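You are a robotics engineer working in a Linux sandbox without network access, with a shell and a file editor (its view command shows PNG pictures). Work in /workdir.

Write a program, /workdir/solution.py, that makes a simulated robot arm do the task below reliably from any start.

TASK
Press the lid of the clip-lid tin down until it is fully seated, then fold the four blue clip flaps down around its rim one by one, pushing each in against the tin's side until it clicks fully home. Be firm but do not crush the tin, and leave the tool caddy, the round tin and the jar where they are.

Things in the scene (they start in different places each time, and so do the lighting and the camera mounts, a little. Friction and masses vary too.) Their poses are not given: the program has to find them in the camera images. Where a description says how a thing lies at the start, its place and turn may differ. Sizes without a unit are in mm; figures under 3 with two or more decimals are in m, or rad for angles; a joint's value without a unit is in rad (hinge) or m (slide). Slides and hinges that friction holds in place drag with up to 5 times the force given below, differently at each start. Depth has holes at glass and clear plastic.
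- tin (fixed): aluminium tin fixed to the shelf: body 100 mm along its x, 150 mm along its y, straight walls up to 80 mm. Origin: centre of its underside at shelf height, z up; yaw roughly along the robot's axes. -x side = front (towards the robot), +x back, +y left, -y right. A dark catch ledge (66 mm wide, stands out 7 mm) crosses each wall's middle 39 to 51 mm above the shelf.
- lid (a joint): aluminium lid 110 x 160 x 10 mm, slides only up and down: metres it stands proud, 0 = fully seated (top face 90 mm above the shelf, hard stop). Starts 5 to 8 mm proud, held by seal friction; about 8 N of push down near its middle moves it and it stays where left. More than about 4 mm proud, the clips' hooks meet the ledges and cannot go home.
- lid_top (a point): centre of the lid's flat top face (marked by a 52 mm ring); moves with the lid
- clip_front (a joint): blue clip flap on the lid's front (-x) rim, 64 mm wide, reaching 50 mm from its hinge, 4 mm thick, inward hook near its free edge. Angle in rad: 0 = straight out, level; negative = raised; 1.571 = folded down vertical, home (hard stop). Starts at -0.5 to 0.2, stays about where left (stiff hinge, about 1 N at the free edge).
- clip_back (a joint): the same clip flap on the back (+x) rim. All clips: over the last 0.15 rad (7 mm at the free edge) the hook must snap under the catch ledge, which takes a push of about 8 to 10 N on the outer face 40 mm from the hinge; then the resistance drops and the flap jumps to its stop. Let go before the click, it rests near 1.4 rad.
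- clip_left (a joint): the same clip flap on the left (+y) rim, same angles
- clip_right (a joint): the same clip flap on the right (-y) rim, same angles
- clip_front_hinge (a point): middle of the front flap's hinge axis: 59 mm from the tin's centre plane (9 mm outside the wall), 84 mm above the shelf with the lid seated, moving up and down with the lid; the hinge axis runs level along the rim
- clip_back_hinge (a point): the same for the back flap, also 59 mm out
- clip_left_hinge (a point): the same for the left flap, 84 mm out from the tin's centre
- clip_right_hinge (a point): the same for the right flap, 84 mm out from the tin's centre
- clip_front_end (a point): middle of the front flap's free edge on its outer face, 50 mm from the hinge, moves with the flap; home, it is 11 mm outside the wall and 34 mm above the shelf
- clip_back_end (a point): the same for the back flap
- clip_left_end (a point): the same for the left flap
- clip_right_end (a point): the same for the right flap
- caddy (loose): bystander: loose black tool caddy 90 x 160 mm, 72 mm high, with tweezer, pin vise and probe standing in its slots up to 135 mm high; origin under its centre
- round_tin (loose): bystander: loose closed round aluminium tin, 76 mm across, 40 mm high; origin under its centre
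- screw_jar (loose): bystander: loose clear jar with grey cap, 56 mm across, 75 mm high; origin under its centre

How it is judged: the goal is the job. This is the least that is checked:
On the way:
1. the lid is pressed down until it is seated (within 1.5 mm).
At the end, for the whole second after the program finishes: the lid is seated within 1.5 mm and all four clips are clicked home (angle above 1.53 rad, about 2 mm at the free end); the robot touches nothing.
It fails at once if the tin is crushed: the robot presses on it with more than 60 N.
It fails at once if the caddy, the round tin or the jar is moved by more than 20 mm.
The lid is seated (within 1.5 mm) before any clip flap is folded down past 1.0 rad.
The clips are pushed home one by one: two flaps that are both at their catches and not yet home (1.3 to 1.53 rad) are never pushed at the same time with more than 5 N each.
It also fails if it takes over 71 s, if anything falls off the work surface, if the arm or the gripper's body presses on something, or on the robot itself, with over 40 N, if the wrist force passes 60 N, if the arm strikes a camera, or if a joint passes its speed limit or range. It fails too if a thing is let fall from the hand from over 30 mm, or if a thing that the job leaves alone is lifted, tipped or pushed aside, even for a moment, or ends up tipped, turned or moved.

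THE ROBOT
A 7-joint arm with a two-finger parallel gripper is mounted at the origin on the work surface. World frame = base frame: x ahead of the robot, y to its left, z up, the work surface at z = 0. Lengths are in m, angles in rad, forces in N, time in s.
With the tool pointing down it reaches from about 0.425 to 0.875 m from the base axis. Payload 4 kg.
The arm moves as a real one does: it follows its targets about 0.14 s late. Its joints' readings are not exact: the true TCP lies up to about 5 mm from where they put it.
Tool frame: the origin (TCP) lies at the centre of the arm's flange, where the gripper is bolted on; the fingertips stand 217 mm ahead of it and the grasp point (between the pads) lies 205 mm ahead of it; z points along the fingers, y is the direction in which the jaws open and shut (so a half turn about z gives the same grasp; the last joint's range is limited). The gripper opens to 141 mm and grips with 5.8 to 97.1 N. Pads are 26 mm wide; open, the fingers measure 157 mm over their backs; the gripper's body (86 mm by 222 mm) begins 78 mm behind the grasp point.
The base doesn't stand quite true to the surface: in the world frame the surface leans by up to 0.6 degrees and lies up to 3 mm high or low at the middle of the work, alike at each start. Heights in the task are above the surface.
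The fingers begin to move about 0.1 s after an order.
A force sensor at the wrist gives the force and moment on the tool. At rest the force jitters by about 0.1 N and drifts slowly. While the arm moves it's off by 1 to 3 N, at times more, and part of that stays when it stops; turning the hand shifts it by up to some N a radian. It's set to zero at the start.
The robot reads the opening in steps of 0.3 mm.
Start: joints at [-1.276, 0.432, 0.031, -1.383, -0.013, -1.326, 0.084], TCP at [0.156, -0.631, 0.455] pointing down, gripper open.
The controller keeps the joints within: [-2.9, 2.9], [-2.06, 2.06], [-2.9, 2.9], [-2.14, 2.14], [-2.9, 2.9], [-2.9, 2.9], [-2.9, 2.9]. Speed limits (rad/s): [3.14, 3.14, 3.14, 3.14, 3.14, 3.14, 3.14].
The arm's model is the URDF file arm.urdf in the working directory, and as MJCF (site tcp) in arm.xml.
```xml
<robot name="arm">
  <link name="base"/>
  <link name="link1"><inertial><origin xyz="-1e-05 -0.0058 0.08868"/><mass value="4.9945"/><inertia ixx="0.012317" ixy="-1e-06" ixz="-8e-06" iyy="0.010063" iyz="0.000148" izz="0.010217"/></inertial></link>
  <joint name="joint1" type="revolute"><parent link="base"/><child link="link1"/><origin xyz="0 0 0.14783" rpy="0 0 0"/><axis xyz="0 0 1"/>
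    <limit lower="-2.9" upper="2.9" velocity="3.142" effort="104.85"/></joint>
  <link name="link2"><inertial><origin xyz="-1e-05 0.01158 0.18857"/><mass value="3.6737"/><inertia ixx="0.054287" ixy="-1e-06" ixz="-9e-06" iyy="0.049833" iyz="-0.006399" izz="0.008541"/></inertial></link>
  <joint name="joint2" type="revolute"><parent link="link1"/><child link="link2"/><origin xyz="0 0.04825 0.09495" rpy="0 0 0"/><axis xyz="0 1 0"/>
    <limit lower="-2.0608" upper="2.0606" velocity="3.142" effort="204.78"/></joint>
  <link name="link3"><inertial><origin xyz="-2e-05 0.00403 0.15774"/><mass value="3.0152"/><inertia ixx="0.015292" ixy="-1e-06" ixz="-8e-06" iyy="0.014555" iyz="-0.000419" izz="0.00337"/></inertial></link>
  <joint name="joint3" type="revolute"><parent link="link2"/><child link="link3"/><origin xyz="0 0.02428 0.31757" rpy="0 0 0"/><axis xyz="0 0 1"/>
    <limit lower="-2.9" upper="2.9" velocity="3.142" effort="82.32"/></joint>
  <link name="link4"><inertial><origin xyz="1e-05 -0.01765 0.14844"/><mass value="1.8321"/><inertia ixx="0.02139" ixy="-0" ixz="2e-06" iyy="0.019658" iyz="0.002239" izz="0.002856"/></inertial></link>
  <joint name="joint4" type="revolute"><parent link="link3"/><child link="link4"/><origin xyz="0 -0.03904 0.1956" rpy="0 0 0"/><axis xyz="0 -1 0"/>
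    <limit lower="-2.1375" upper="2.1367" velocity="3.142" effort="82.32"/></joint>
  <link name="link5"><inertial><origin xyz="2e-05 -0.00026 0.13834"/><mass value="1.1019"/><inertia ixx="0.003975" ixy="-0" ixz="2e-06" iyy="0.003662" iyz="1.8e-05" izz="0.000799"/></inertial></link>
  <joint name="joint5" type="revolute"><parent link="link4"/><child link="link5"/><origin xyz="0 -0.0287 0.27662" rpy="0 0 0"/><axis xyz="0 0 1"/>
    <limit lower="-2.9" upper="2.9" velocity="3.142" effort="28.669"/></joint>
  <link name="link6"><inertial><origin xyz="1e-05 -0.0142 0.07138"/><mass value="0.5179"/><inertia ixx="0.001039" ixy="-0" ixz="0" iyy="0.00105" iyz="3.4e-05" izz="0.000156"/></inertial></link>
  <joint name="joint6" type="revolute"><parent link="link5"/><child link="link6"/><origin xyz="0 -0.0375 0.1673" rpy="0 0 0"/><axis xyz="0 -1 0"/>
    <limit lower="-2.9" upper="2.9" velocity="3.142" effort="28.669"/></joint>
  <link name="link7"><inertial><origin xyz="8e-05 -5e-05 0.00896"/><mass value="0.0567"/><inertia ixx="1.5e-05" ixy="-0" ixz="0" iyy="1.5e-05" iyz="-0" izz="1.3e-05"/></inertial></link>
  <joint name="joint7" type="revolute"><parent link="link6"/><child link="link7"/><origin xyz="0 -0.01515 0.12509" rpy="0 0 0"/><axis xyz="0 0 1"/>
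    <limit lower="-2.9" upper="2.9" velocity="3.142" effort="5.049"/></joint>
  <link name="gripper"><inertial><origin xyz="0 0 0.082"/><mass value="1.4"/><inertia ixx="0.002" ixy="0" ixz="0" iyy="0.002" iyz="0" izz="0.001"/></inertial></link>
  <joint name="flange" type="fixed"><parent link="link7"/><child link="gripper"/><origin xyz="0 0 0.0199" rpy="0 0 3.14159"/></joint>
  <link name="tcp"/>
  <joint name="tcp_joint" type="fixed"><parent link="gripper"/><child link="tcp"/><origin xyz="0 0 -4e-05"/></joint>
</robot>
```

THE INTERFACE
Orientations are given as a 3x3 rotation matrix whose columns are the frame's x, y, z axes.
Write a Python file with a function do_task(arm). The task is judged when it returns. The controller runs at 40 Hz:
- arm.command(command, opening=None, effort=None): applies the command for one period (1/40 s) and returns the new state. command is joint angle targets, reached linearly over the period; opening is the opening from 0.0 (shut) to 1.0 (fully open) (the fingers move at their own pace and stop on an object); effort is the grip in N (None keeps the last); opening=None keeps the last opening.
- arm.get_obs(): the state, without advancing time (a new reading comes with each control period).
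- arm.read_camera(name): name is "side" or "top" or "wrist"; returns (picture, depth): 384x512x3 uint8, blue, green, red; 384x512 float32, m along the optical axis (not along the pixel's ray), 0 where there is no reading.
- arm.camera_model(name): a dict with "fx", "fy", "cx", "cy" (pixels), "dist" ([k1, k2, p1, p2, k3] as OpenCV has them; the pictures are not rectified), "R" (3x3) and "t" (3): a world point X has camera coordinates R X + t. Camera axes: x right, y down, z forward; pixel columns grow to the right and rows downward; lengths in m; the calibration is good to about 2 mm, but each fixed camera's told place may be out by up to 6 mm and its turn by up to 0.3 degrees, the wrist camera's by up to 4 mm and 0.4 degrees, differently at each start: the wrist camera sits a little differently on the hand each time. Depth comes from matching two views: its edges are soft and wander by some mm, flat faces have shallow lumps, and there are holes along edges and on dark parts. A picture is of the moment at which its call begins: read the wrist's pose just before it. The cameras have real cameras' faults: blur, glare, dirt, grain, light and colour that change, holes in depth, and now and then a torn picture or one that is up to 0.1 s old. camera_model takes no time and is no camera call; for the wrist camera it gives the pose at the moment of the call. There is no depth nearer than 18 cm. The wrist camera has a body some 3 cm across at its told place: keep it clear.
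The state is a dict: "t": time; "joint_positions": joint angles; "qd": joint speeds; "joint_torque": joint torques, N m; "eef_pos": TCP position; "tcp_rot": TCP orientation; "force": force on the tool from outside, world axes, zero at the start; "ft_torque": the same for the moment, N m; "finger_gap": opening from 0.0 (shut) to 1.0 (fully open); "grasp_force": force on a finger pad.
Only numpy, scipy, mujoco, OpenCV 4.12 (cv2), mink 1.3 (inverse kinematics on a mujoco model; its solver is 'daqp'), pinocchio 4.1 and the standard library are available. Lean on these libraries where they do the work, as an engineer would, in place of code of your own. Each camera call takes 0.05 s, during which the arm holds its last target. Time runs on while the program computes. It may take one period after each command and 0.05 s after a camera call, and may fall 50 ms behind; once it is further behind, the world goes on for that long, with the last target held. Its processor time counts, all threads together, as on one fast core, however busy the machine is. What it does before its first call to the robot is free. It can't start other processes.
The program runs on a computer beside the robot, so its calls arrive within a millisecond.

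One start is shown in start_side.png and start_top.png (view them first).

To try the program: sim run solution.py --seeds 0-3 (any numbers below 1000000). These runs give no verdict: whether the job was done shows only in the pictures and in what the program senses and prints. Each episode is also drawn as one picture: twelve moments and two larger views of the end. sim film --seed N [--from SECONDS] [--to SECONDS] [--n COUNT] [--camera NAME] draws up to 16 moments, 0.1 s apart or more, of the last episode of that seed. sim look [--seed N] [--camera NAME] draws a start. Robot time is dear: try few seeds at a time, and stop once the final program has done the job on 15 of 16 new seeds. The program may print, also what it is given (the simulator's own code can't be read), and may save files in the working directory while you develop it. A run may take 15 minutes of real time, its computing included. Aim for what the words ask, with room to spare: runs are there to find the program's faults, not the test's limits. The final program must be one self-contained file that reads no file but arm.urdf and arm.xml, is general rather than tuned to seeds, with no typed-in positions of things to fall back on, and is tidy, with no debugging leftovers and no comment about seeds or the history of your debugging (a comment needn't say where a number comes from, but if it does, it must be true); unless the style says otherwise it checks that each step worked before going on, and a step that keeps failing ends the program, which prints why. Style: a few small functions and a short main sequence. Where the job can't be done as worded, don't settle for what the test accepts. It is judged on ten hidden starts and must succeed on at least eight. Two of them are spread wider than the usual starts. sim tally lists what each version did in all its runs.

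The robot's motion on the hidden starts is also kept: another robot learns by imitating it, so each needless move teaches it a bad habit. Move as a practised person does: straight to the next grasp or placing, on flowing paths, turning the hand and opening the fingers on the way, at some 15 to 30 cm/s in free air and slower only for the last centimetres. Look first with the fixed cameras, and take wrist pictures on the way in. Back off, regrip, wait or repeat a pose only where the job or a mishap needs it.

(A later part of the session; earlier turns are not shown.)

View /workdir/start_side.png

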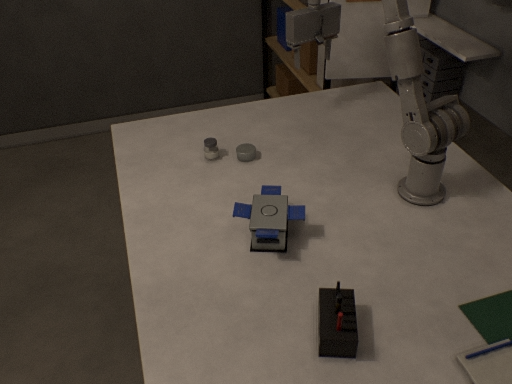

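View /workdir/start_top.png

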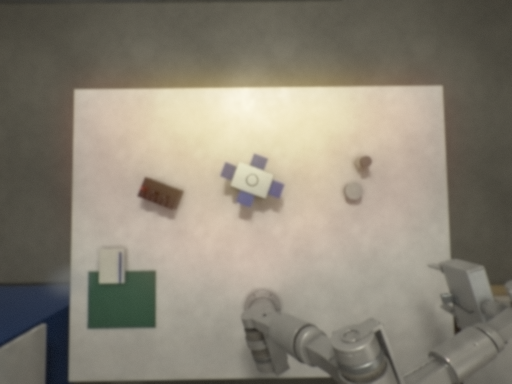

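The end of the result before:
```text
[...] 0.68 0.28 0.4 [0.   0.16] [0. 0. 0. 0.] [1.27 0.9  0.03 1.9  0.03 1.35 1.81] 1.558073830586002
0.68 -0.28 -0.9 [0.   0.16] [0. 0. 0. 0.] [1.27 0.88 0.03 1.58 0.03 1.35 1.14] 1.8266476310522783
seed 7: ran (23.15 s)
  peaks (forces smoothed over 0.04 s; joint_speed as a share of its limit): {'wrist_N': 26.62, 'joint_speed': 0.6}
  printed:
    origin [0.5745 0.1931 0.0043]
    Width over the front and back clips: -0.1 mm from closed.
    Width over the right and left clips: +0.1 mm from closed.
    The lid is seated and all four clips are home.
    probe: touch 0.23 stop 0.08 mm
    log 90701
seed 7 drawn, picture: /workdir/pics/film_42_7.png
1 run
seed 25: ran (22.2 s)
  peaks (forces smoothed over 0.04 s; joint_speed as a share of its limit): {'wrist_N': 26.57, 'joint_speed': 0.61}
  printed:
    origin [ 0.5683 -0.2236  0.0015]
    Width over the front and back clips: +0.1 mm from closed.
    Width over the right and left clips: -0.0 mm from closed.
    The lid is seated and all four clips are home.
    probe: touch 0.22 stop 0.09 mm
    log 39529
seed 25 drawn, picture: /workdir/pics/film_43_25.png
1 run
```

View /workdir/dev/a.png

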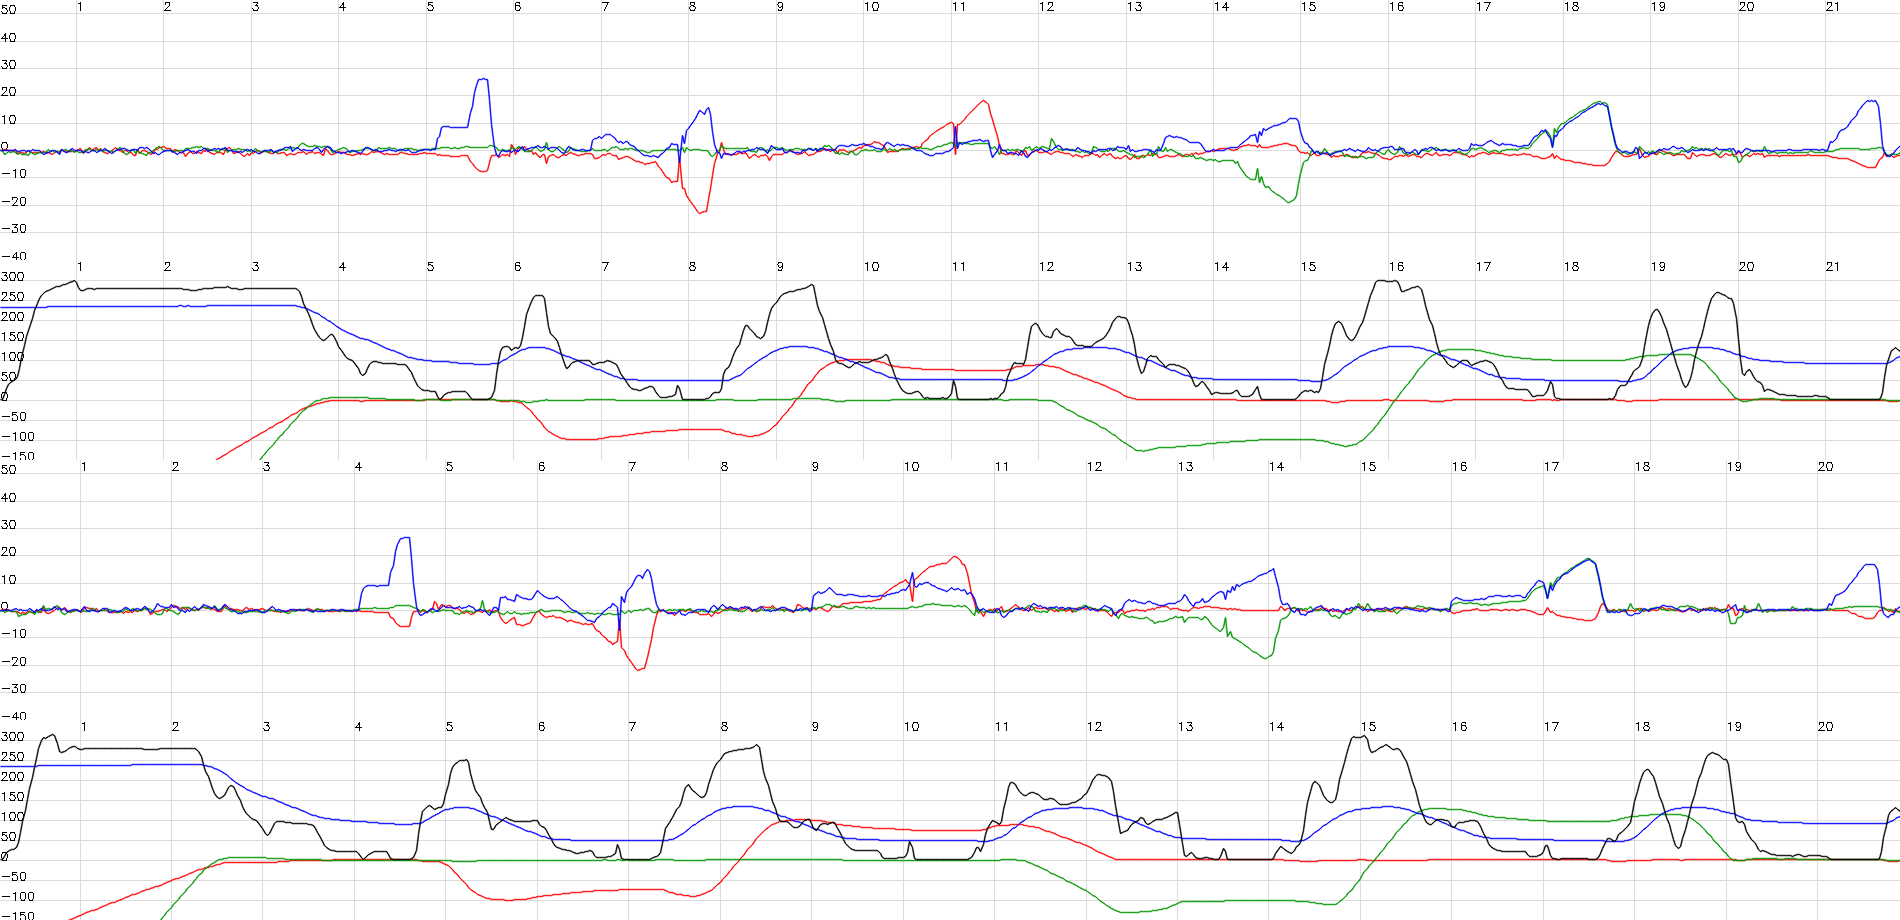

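```bash
cd /workdir; sim run solution.py --seeds 1000-1007
```

```text
seed 1000: ran (19.95 s)
  peaks (forces smoothed over 0.04 s; joint_speed as a share of its limit): {'wrist_N': 30.87, 'joint_speed': 0.48}
  printed:
    Width over the front and back clips: +0.2 mm from closed.
    Width over the right and left clips: -0.0 mm from closed.
    The lid is seated and all four clips are home.
seed 1001: ran (19.45 s)
  peaks (forces smoothed over 0.04 s; joint_speed as a share of its limit): {'wrist_N': 29.46, 'joint_speed': 0.48}
  printed:
    Width over the front and back clips: +0.0 mm from closed.
    Width over the right and left clips: -0.2 mm from closed.
    The lid is seated and all four clips are home.
seed 1002: ran (19.85 s)
  peaks (forces smoothed over 0.04 s; joint_speed as a share of its limit): {'wrist_N': 27.43, 'joint_speed': 0.48}
  printed:
    Width over the front and back clips: +0.0 mm from closed.
    Width over the right and left clips: +0.1 mm from closed.
    The lid is seated and all four clips are home.
seed 1003: ran (20.1 s)
  peaks (forces smoothed over 0.04 s; joint_speed as a share of its limit): {'wrist_N': 26.77, 'joint_speed': 0.62}
  printed:
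    Width over the front and back clips: +0.1 mm from closed.
    Width over the right and left clips: +0.1 mm from closed.
    The lid is seated and all four clips are home.
seed 1004: ran (19.42 s)
  peaks (forces smoothed over 0.04 s; joint_speed as a share of its limit): {'wrist_N': 29.08, 'joint_speed': 0.61}
  printed:
    Width over the front and back clips: -0.1 mm from closed.
    Width over the right and left clips: +0.0 mm from closed.
    The lid is seated and all four clips are home.
seed 1005: ran (20.27 s)
  peaks (forces smoothed over 0.04 s; joint_speed as a share of its limit): {'wrist_N': 25.85, 'joint_speed': 0.48}
  printed:
    Width over the front and back clips: +0.2 mm from closed.
    Width over the right and left clips: +0.1 mm from closed.
    The lid is seated and all four clips are home.
seed 1006: ran (20.05 s)
  peaks (forces smoothed over 0.04 s; joint_speed as a share of its limit): {'wrist_N': 26.52, 'joint_speed': 0.59}
  printed:
    Width over the front and back clips: -0.0 mm from closed.
    Width over the right and left clips: +0.0 mm from closed.
    The lid is seated and all four clips are home.
seed 1007: ran (20.02 s)
  peaks (forces smoothed over 0.04 s; joint_speed as a share of its limit): {'wrist_N': 26.36, 'joint_speed': 0.58}
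  printed:
    Width over the front and back clips: +0.0 mm from closed.
    Width over the right and left clips: +0.2 mm from closed.
    The lid is seated and all four clips are home.
seed 1000 drawn, picture: /workdir/pics/film_51_1000.png
seed 1001 drawn, picture: /workdir/pics/film_51_1001.png
seed 1002 drawn, picture: /workdir/pics/film_51_1002.png
seed 1003 drawn, picture: /workdir/pics/film_51_1003.png
seed 1004 drawn, picture: /workdir/pics/film_51_1004.png
seed 1005 drawn, picture: /workdir/pics/film_51_1005.png
seed 1006 drawn, picture: /workdir/pics/film_51_1006.png
seed 1007 drawn, picture: /workdir/pics/film_51_1007.png
8 run
```

```bash
cd /workdir; sim run solution.py --seeds 1008-1015 | grep -v drawn; python3 - <<'E'
import cv2,glob,numpy as np
T=[]
for s in range(1000,1016):
    im=cv2.imread(glob.glob('pics/film_*_%d.png'%s)[0]);a=im[:225,:300];b=im[450:675,900:]
    T.append(np.hstack([cv2.resize(x[50:225,60:260],None,fx=1.6,fy=1.6) for x in (a,b,cv2.convertScaleAbs(cv2.absdiff(a,b),alpha=4))]))
cv2.imwrite('dev/a.png',np.vstack([np.hstack(T[i:i+2]) for i in range(0,8,2)]))
cv2.imwrite('dev/b.png',np.vstack([np.hstack(T[i:i+2]) for i in range(8,16,2)]))
E
sim tally; cat solution.py
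```

View /workdir/dev/a.png

View /workdir/dev/b.png

```text
seed 1008: ran (20.35 s)
  peaks (forces smoothed over 0.04 s; joint_speed as a share of its limit): {'wrist_N': 25.27, 'joint_speed': 0.63}
  printed:
    Width over the front and back clips: +0.1 mm from closed.
    Width over the right and left clips: -0.0 mm from closed.
    The lid is seated and all four clips are home.
seed 1009: ran (20.02 s)
  peaks (forces smoothed over 0.04 s; joint_speed as a share of its limit): {'wrist_N': 26.36, 'joint_speed': 0.49}
  printed:
    Width over the front and back clips: +0.1 mm from closed.
    Width over the right and left clips: -0.0 mm from closed.
    The lid is seated and all four clips are home.
seed 1010: ran (19.92 s)
  peaks (forces smoothed over 0.04 s; joint_speed as a share of its limit): {'wrist_N': 26.65, 'joint_speed': 0.47}
  printed:
    Width over the front and back clips: +0.0 mm from closed.
    Width over the right and left clips: -0.1 mm from closed.
    The lid is seated and all four clips are home.
seed 1011: ran (19.67 s)
  peaks (forces smoothed over 0.04 s; joint_speed as a share of its limit): {'wrist_N': 24.49, 'joint_speed': 0.59}
  printed:
    Width over the front and back clips: +0.1 mm from closed.
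    Width over the right and left clips: +0.0 mm from closed.
    The lid is seated and all four clips are home.
seed 1012: ran (21.05 s)
  peaks (forces smoothed over 0.04 s; joint_speed as a share of its limit): {'wrist_N': 28.9, 'joint_speed': 0.48}
  printed:
    The wrist camera did not make out the flaps; going by the fixed cameras.
    Width over the front and back clips: +0.0 mm from closed.
    Width over the right and left clips: +0.3 mm from closed.
    The lid is seated and all four clips are home.
seed 1013: ran (19.85 s)
  peaks (forces smoothed over 0.04 s; joint_speed as a share of its limit): {'wrist_N': 27.83, 'joint_speed': 0.63}
  printed:
    Width over the front and back clips: +0.1 mm from closed.
    Width over the right and left clips: -0.0 mm from closed.
    The lid is seated and all four clips are home.
seed 1014: ran (19.97 s)
  peaks (forces smoothed over 0.04 s; joint_speed as a share of its limit): {'wrist_N': 29.95, 'joint_speed': 0.47}
  printed:
    Width over the front and back clips: +0.1 mm from closed.
    Width over the right and left clips: +0.0 mm from closed.
    The lid is seated and all four clips are home.
seed 1015: ran (20.07 s)
  peaks (forces smoothed over 0.04 s; joint_speed as a share of its limit): {'wrist_N': 27.2, 'joint_speed': 0.61}
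  printed:
    Width over the front and back clips: +0.2 mm from closed.
    Width over the right and left clips: +0.1 mm from closed.
    The lid is seated and all four clips are home.
8 run
version 1, dev/grab.py: 30 runs, on seeds 0-29; peak wrist force 0 N, highest fall 0 mm, largest shift of a thing to be left alone 0 mm
version 2, dev/logged.py: 3 runs, on seeds 0-2; peak wrist force 44 N, highest fall 0 mm, largest shift of a thing to be left alone 0 mm
version 3, dev/logged.py: 3 runs, on seeds 2-4; peak wrist force 51 N, highest fall 0 mm, largest shift of a thing to be left alone 0 mm
version 4, dev/logged.py: 5 runs, on seeds 2-3,12-14; peak wrist force 29 N, highest fall 0 mm, largest shift of a thing to be left alone 0 mm
version 5, dev/logged.py: 2 runs, on seeds 7,25; peak wrist force 27 N, highest fall 0 mm, largest shift of a thing to be left alone 0 mm
version 6, solution.py as it stands: 16 runs, on seeds 1000-1015; peak wrist force 31 N, highest fall 0 mm, largest shift of a thing to be left alone 0 mm
"""Seat the lid of the clip-lid tin, then fold and click its four clips with the shut fingertips.

The cameras find the tin by its blue flaps. Heights and end stops are found by touch.
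"""
from itertools import combinations, permutations

import cv2
import mink
import mujoco
import numpy as np
from scipy.interpolate import BSpline
from scipy.spatial.transform import Rotation, Slerp

DT = 1 / 40
UP = np.array([0.0, 0.0, 1.0])

# Geometry (m). Each clip: its bearing in the tin's frame, and its hinge's distance from the centre.
CLIPS = {"front": (np.pi, 0.059), "back": (0.0, 0.059), "right": (-np.pi / 2, 0.084), "left": (np.pi / 2, 0.084)}
LID_TOP, HINGE_HEIGHT = 0.090, 0.084
FLAP_FACE = 0.002                        # from a hinge's axis to its flap's outer face
FLAP_REACH, FLAP_HEIGHT = 0.023, 0.095   # middle of an open flap: beyond its hinge, above the surface
FINGER_LENGTH, FINGER_HALF_WIDTH = 0.217, 0.013

# Motion (m/s, m/s^2, rad/s).
TRAVEL_SPEED, APPROACH_SPEED, PUSH_SPEED = 0.28, 0.09, 0.022
ACCELERATION, TURN_SPEED = 0.8, 1.7

# Forces (N).
TOUCH_FORCE, FIRM_FORCE, RETRY_FORCE, BLOCKED_FORCE = 4.5, 17.0, 26.0, 30.0
FORCE_LIMIT = 50.0


class Failure(Exception):
    """A step that did not work."""


def flap_candidates(cam, mask, depth):
    """Places (x + iy) of the patches in the mask that have an open flap's size and height."""
    mask = cv2.morphologyEx(mask.astype(np.uint8), cv2.MORPH_OPEN, np.ones((3, 3)))
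    _, labels, stats, centres = cv2.connectedComponentsWithStats(mask)
    K = np.array([[cam["fx"], 0, cam["cx"]], [0, cam["fy"], cam["cy"]], [0, 0, 1]])
    R = np.array(cam["R"])
    eye = -R.T @ cam["t"]
    spots = []
    for i in 1 + np.flatnonzero(stats[1:, cv2.CC_STAT_AREA] > 60):
        ray = R.T @ np.append(cv2.undistortPoints(centres[i], K, np.array(cam["dist"])), 1)
        readings = depth[(labels == i) & (depth > 0)]
        distance = np.median(readings) if len(readings) > 20 else (FLAP_HEIGHT - eye[2]) / ray[2]
        x, y, z = eye + distance * ray
        area = stats[i, cv2.CC_STAT_AREA] * (distance / cam["fx"]) ** 2
        if abs(z - FLAP_HEIGHT) < 0.035 and 0.0016 < area < 0.0048 and np.hypot(x, y) < 1:
            spots.append(complex(x, y))
    return spots


def pattern_fits(spots, count):
    """Yield (misfit, x, y, yaw) for each way in which `count` of the spots match the tin's flaps."""
    pattern = [np.exp(1j * bearing) * (hinge + FLAP_REACH) for bearing, hinge in CLIPS.values()]
    for seen in map(np.array, combinations(spots, count)):
        for flaps in map(np.array, permutations(pattern, count)):
            yaw = np.angle(np.vdot(flaps - flaps.mean(), seen - seen.mean()))
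            centres = seen - np.exp(1j * yaw) * flaps
            centre = centres.mean()
            misfit = np.abs(centres - centre).max()
            if abs(yaw) < np.pi / 2 and misfit < 0.009:
                yield misfit, centre.real, centre.imag, yaw


def look(arm, camera):
    """The tin's (x, y, yaw) from one picture, or None. Several colour thresholds allow for glare."""
    cam = arm.camera_model(camera)
    picture, depth = arm.read_camera(camera)
    colour = cv2.GaussianBlur(picture, (3, 3), 0).astype(np.float32) + 4
    blue, _, red = cv2.split(colour / np.median(colour[::8, ::8], axis=(0, 1)))
    blueness = (blue - red) / (blue + red)
    levels = [flap_candidates(cam, blueness > level, depth) for level in (0.05, 0.1, 0.2)]
    for count in (4, 3):
        fits = [fit for spots in levels for fit in pattern_fits(spots, count)]
        if fits:
            return np.array(min(fits)[1:])
    return None


def rounded_path(points):
    """A smooth path that cuts the polyline's corners: its points, their arc lengths and curvatures."""
    degree = min(2, len(points) - 1)
    knots = np.r_[[0] * degree, np.linspace(0, 1, len(points) - degree + 1), [1] * degree]
    path = BSpline(knots, np.array(points), degree)(np.linspace(0, 1, 300))
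    s = np.r_[0, np.cumsum(np.linalg.norm(np.diff(path, axis=0), axis=1) + 1e-9)]
    return path, s, np.linalg.norm(np.gradient(np.gradient(path, s, axis=0), s, axis=0), axis=1)


class Hand:
    """Moves the point between the shut fingertips and feels the force on it."""

    def __init__(self, arm):
        model = mujoco.MjModel.from_xml_path("arm.xml")
        model.site("tcp").pos[2] += FINGER_LENGTH
        self.config = mink.Configuration(model)
        self.tip_task = mink.FrameTask("tcp", "site", position_cost=1.0, orientation_cost=0.1)
        self.elbow_task = mink.PostureTask(model, cost=[0, 0, 0.2, 0, 0, 0, 0])
        self.limits = [mink.ConfigurationLimit(model, min_distance_from_limits=0.03)]
        self.arm, self.state = arm, arm.get_obs()
        self.config.update(self.state["joint_positions"])
        self.elbow_task.set_target_from_configuration(self.config)
        self.target, self.rotation, self.speed = self.tip(), self.state["tcp_rot"], 0.0
        self.readings, self.force_zero = [self.state["force"]], np.zeros(3)

    def tip(self):
        return self.state["eef_pos"] + FINGER_LENGTH * self.state["tcp_rot"][:, 2]

    def force(self):
        return self.state["force"] - self.force_zero

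    def step(self, target):
        """Aim the fingertips at the target for one control period."""
        self.target, self.speed = target, np.linalg.norm(target - self.target) / DT
        self.tip_task.set_target(mink.SE3.from_rotation_and_translation(mink.SO3.from_matrix(self.rotation), target))
        for _ in range(3):
            rates = mink.solve_ik(self.config, [self.tip_task, self.elbow_task], DT, "daqp", 1e-6, limits=self.limits)
            self.config.integrate_inplace(rates, DT)
        self.state = self.arm.command(self.config.q, opening=0.0, effort=60)
        self.readings.append(self.state["force"])

    def glide(self, points, rotation=None, leave=0.0, approach=0.0, end_speed=0.0):
        """Sweep past the points to the last one, turning between the first `leave` and last `approach` metres.

        The approach is slower, starts by zeroing the force and is given up if something blocks it.
        """
        path, s, curvature = rounded_path([self.target, *points])
        near = s[-1] - approach
        ends = Rotation.from_matrix([self.rotation, self.rotation if rotation is None else rotation])
        turned = np.sin(np.interp(s, [leave, near], [0, np.pi / 2])) ** 2
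        twist = np.gradient(turned, s) * (ends[1] * ends[0].inv()).magnitude()
        cap = np.min([np.where(s < near, TRAVEL_SPEED, APPROACH_SPEED), TURN_SPEED / (np.abs(twist) + 1e-6),
                      np.sqrt(ACCELERATION / (curvature + 1e-6))], axis=0)
        cap[0], cap[-1] = self.speed, end_speed
        speed = np.sqrt(np.min(cap ** 2 + 2 * ACCELERATION * np.abs(s[:, None] - s), axis=1))
        times = np.r_[0, np.cumsum(2 * np.diff(s) / (speed[1:] + speed[:-1]))]
        slerp = Slerp([0, 1], ends)
        for t in np.linspace(0, times[-1], int(times[-1] / DT) + 2)[1:]:
            self.rotation = slerp(np.interp(t, times, turned)).as_matrix()
            self.step(np.array([np.interp(t, times, axis) for axis in path.T]))
            if np.interp(t, times, s) <= near:
                self.force_zero = np.median(self.readings[-10:], axis=0)
            elif np.linalg.norm(self.force()) > BLOCKED_FORCE:
                self.glide([path[np.searchsorted(s, near)]])
                raise Failure("something blocked the fingers' approach")

    def push(self, direction, firm, stroke=0.0, dip=0.0):
        """Push until a hard stop bears the force `firm`, at least `stroke` beyond the first touch.

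        The push slopes down by `dip`. Returns the stop's coordinate along `direction`, or None if none was felt.
        """
        start, places, forces = self.target, np.empty(0), np.empty(0)
        while (self.target - start) @ direction < 0.045:
            places = np.append(places, self.tip() @ direction)
            forces = np.append(forces, -self.force() @ direction)
            if forces[-1] > firm:
                rise_on_the_spot = forces[-1] - forces[places > places.max() - 0.0005].min()
                travel = places.max() - places[forces > TOUCH_FORCE][0]
                if rise_on_the_spot > 6 and travel >= stroke:
                    return places.max()
            spare = FORCE_LIMIT - np.linalg.norm(self.force())
            if spare < 0:
                break
            self.step(self.target + (direction - dip * UP) * PUSH_SPEED * DT * np.clip(spare / 35, 0.15, 1))
        self.glide([start])
        return None


def heading(angle):
    return np.array([np.cos(angle), np.sin(angle), 0.0])


def facing(centre, axis):
    """Hand pointing down, the fingers' straight edges facing along `axis`, its camera away from the base."""
    x = axis if axis @ centre >= 0 else -axis
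    return np.column_stack([x, np.cross(-UP, x), -UP])


class Clip:
    """One clip of a tin that stands at `origin`, turned by `yaw`."""

    def __init__(self, name, origin, yaw):
        bearing, distance = CLIPS[name]
        self.name = name
        self.outward = heading(yaw + bearing)
        self.hinge = origin + distance * self.outward + HINGE_HEIGHT * UP
        self.rotation = facing(origin, heading(yaw + bearing % np.pi))
        # The arm rides up when it pushes towards its base; sloping down keeps it from lifting the lid.
        self.dip = 0.25 + 0.22 * self.outward @ self.hinge / np.linalg.norm(self.hinge[:2])
        self.home = self.at(FLAP_FACE, -0.033)
        self.before_catch = self.home + 0.010 * (self.outward + self.dip * UP)

    def at(self, out, up):
        """The fingertips' place when their inner edge is this far out and up from the hinge."""
        return self.hinge + (out + FINGER_HALF_WIDTH) * self.outward + up * UP

    def way_in(self):
        """Down onto the open flap and round its hinge, about within the room the flap itself sweeps."""
        return [self.at(0.028, 0.048), self.at(0.028, -0.020), self.before_catch]

    def way_out(self):
        """Level off the flap before rising, so as not to drag the lid up."""
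        return [self.at(0.004, -0.036), self.at(0.018, -0.036), self.at(0.018, 0.048)]


def find_tin(arm):
    """The tin's (x, y, yaw) from the fixed cameras."""
    for _ in range(4):
        poses = [pose for pose in (look(arm, "top"), look(arm, "side")) if pose is not None]
        if poses and np.all(np.ptp(poses, axis=0) < [0.035, 0.035, 0.2]):
            return np.mean(poses, axis=0)
    raise Failure("the fixed cameras did not find the tin")


def come_over_lid(hand, pose):
    """Swing in over the lid and refine the tin's pose with a wrist picture on the way down."""
    centre = np.array([pose[0], pose[1], 0.0])
    over = centre + 0.24 * UP
    hand.glide([over + 0.2 * (hand.target - over), over, centre + 0.16 * UP, centre + 0.155 * UP],
               Clip("front", centre, pose[2]).rotation, approach=0.02, end_speed=APPROACH_SPEED)
    for _ in range(4):
        closer = look(hand.arm, "wrist")
        if closer is not None and np.all(np.abs(closer - pose) < [0.02, 0.02, 0.1]):
            return closer
    print("The wrist camera did not make out the flaps; going by the fixed cameras.")
    return pose


def seat_lid(hand, x, y):
    """Press the lid's middle until it has slid onto its stop. Returns the tin's origin."""
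    hand.glide([[x, y, LID_TOP + 0.035], [x, y, LID_TOP + 0.015]], approach=0.04, end_speed=PUSH_SPEED)
    stop = hand.push(-UP, FIRM_FORCE, stroke=0.003)
    if stop is None:
        raise Failure("the lid did not slide down onto its stop")
    return np.array([x, y, -stop - LID_TOP])


def close_clip(hand, clip, way_out, firm):
    """Leave by `way_out`, fold the flap down and push it home. Returns how far short of `home` it stopped."""
    hand.glide(way_out + clip.way_in(), clip.rotation, leave=0.05, approach=0.06, end_speed=PUSH_SPEED)
    stop = hand.push(-clip.outward, firm, dip=clip.dip)
    if stop is None:
        hand.glide(clip.way_out()[1:])
        raise Failure(f"the {clip.name} clip met no stop")
    return -stop - clip.home @ clip.outward


def close_pair(hand, clips, way_out):
    """Close two opposite clips in turn. Both are home if their stops are the closed tin's width apart."""
    for firm in (FIRM_FORCE, RETRY_FORCE):
        excess = 0.0
        for clip in clips:
            excess += close_clip(hand, clip, way_out, firm)
            way_out = clip.way_out()
        print(f"Width over the {clips[0].name} and {clips[1].name} clips: {excess * 1000:+.1f} mm from closed.")
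        if abs(excess) < 0.002:
            return way_out
    hand.glide(way_out)
    raise Failure(f"the {clips[0].name} and {clips[1].name} clips are not both home")


def do_task(arm):
    hand = Hand(arm)
    try:
        x, y, yaw = come_over_lid(hand, find_tin(arm))
        origin = seat_lid(hand, x, y)
        way_out = [origin + LID_TOP * UP, origin + (LID_TOP + 0.042) * UP]
        for names in (("front", "back"), ("right", "left")):
            way_out = close_pair(hand, [Clip(name, origin, yaw) for name in names], way_out)
        hand.glide(way_out)
        print("The lid is seated and all four clips are home.")
    except Failure as failure:
        print(f"Stopped: {failure}.")
```

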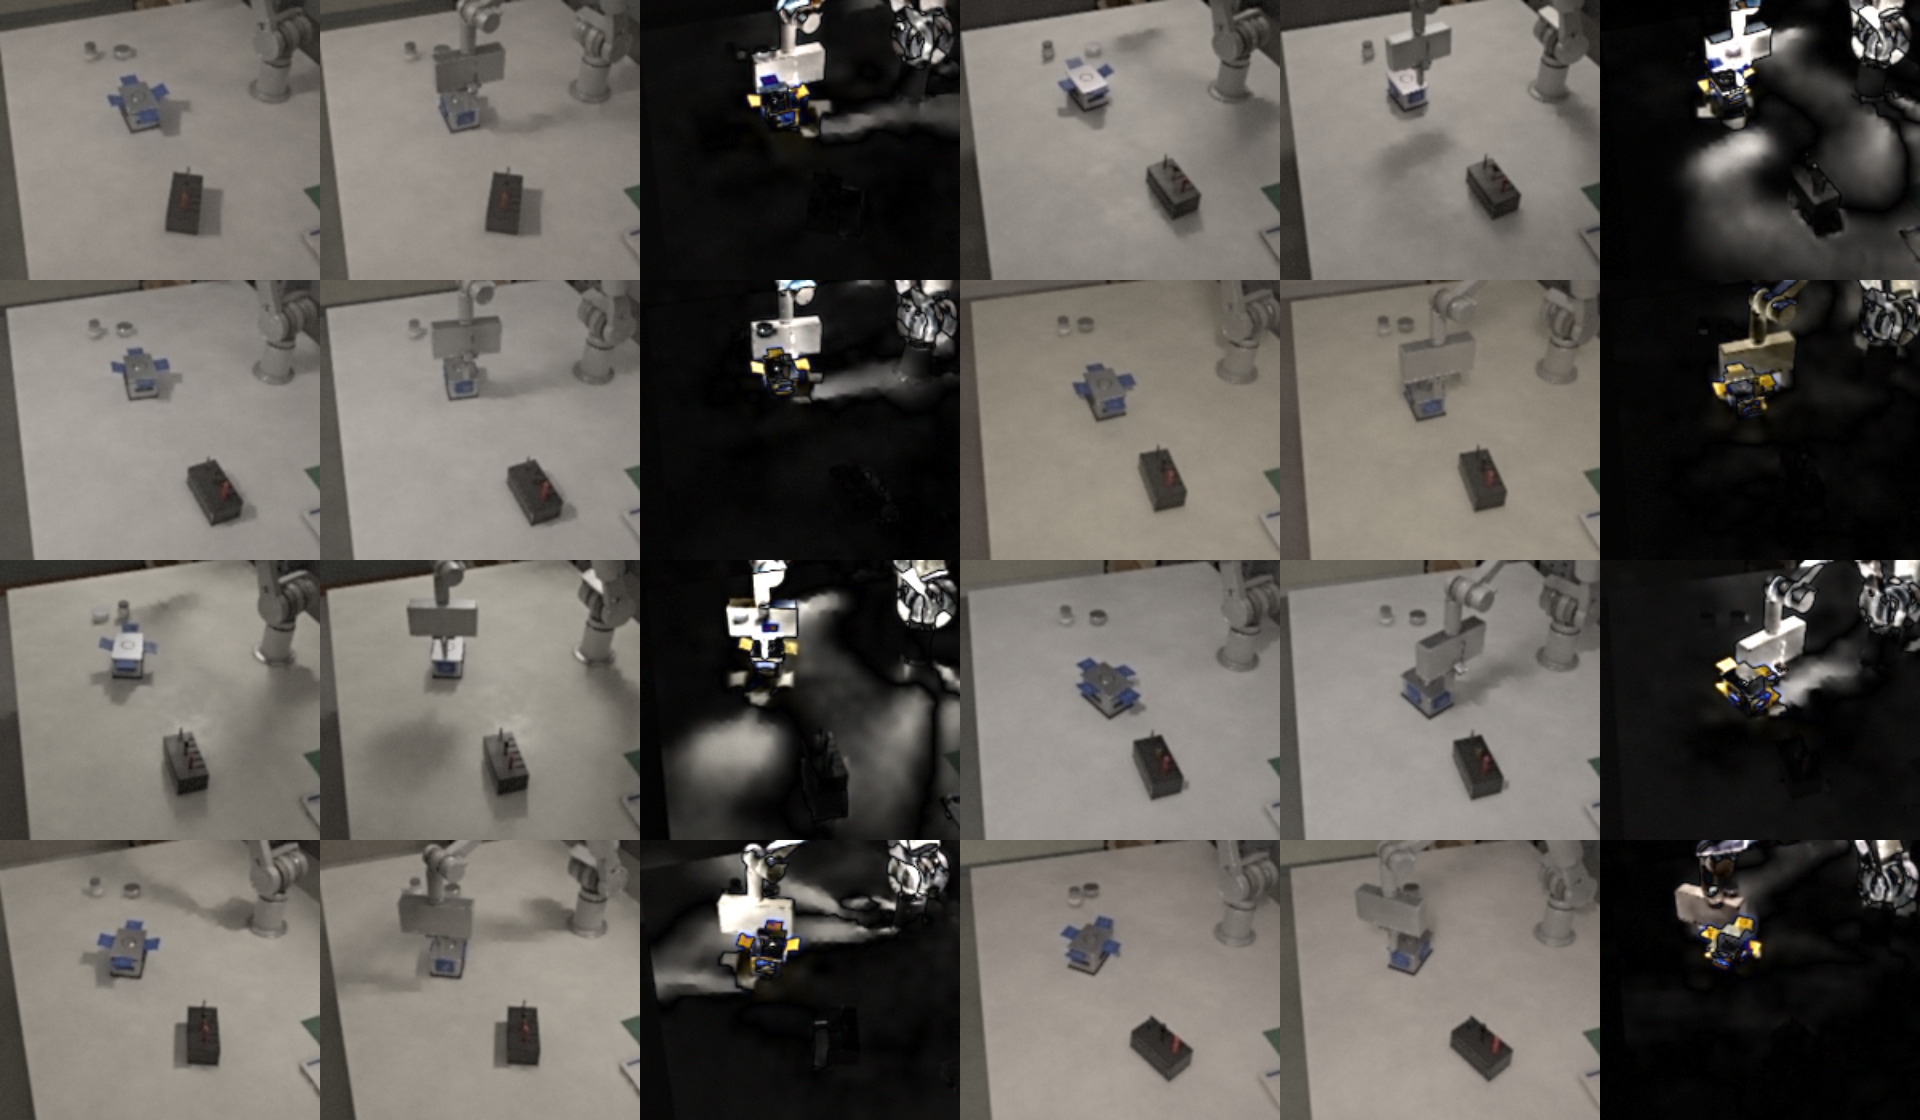

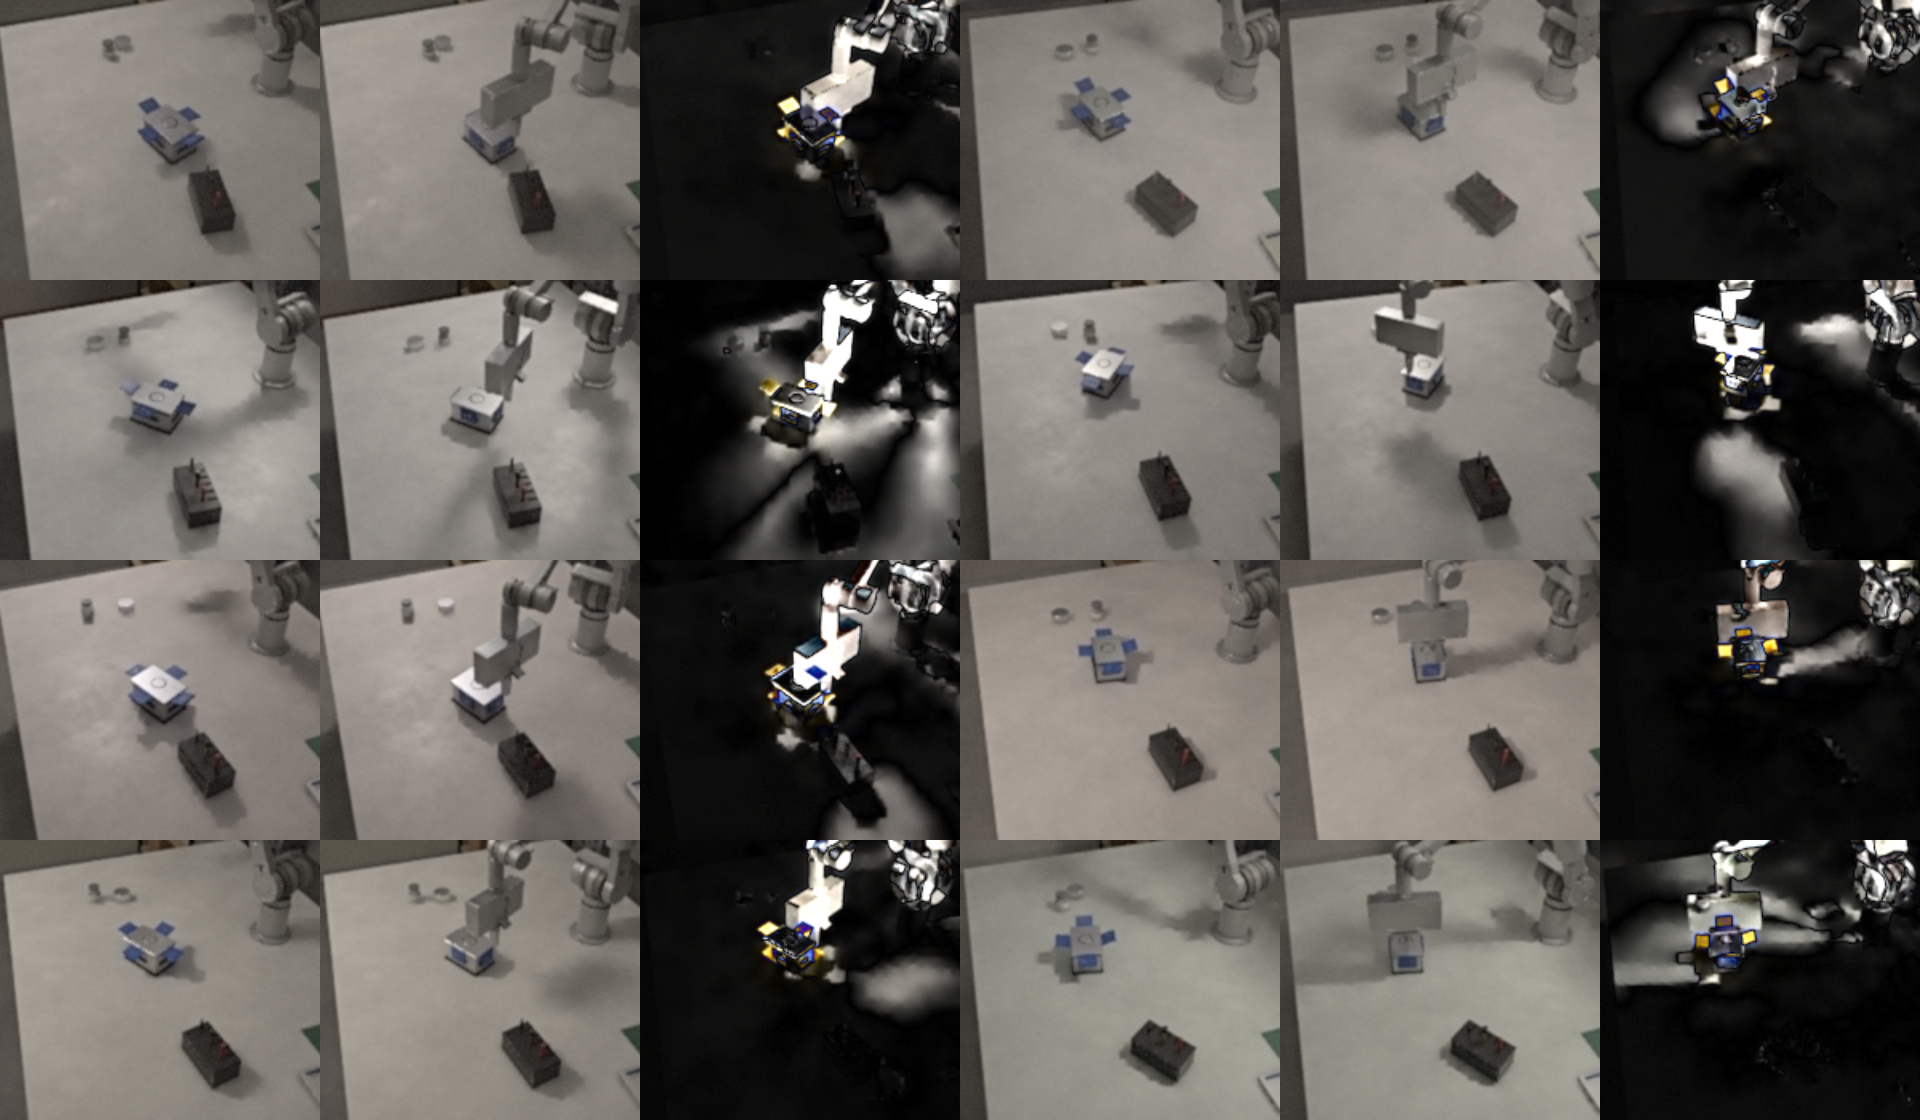

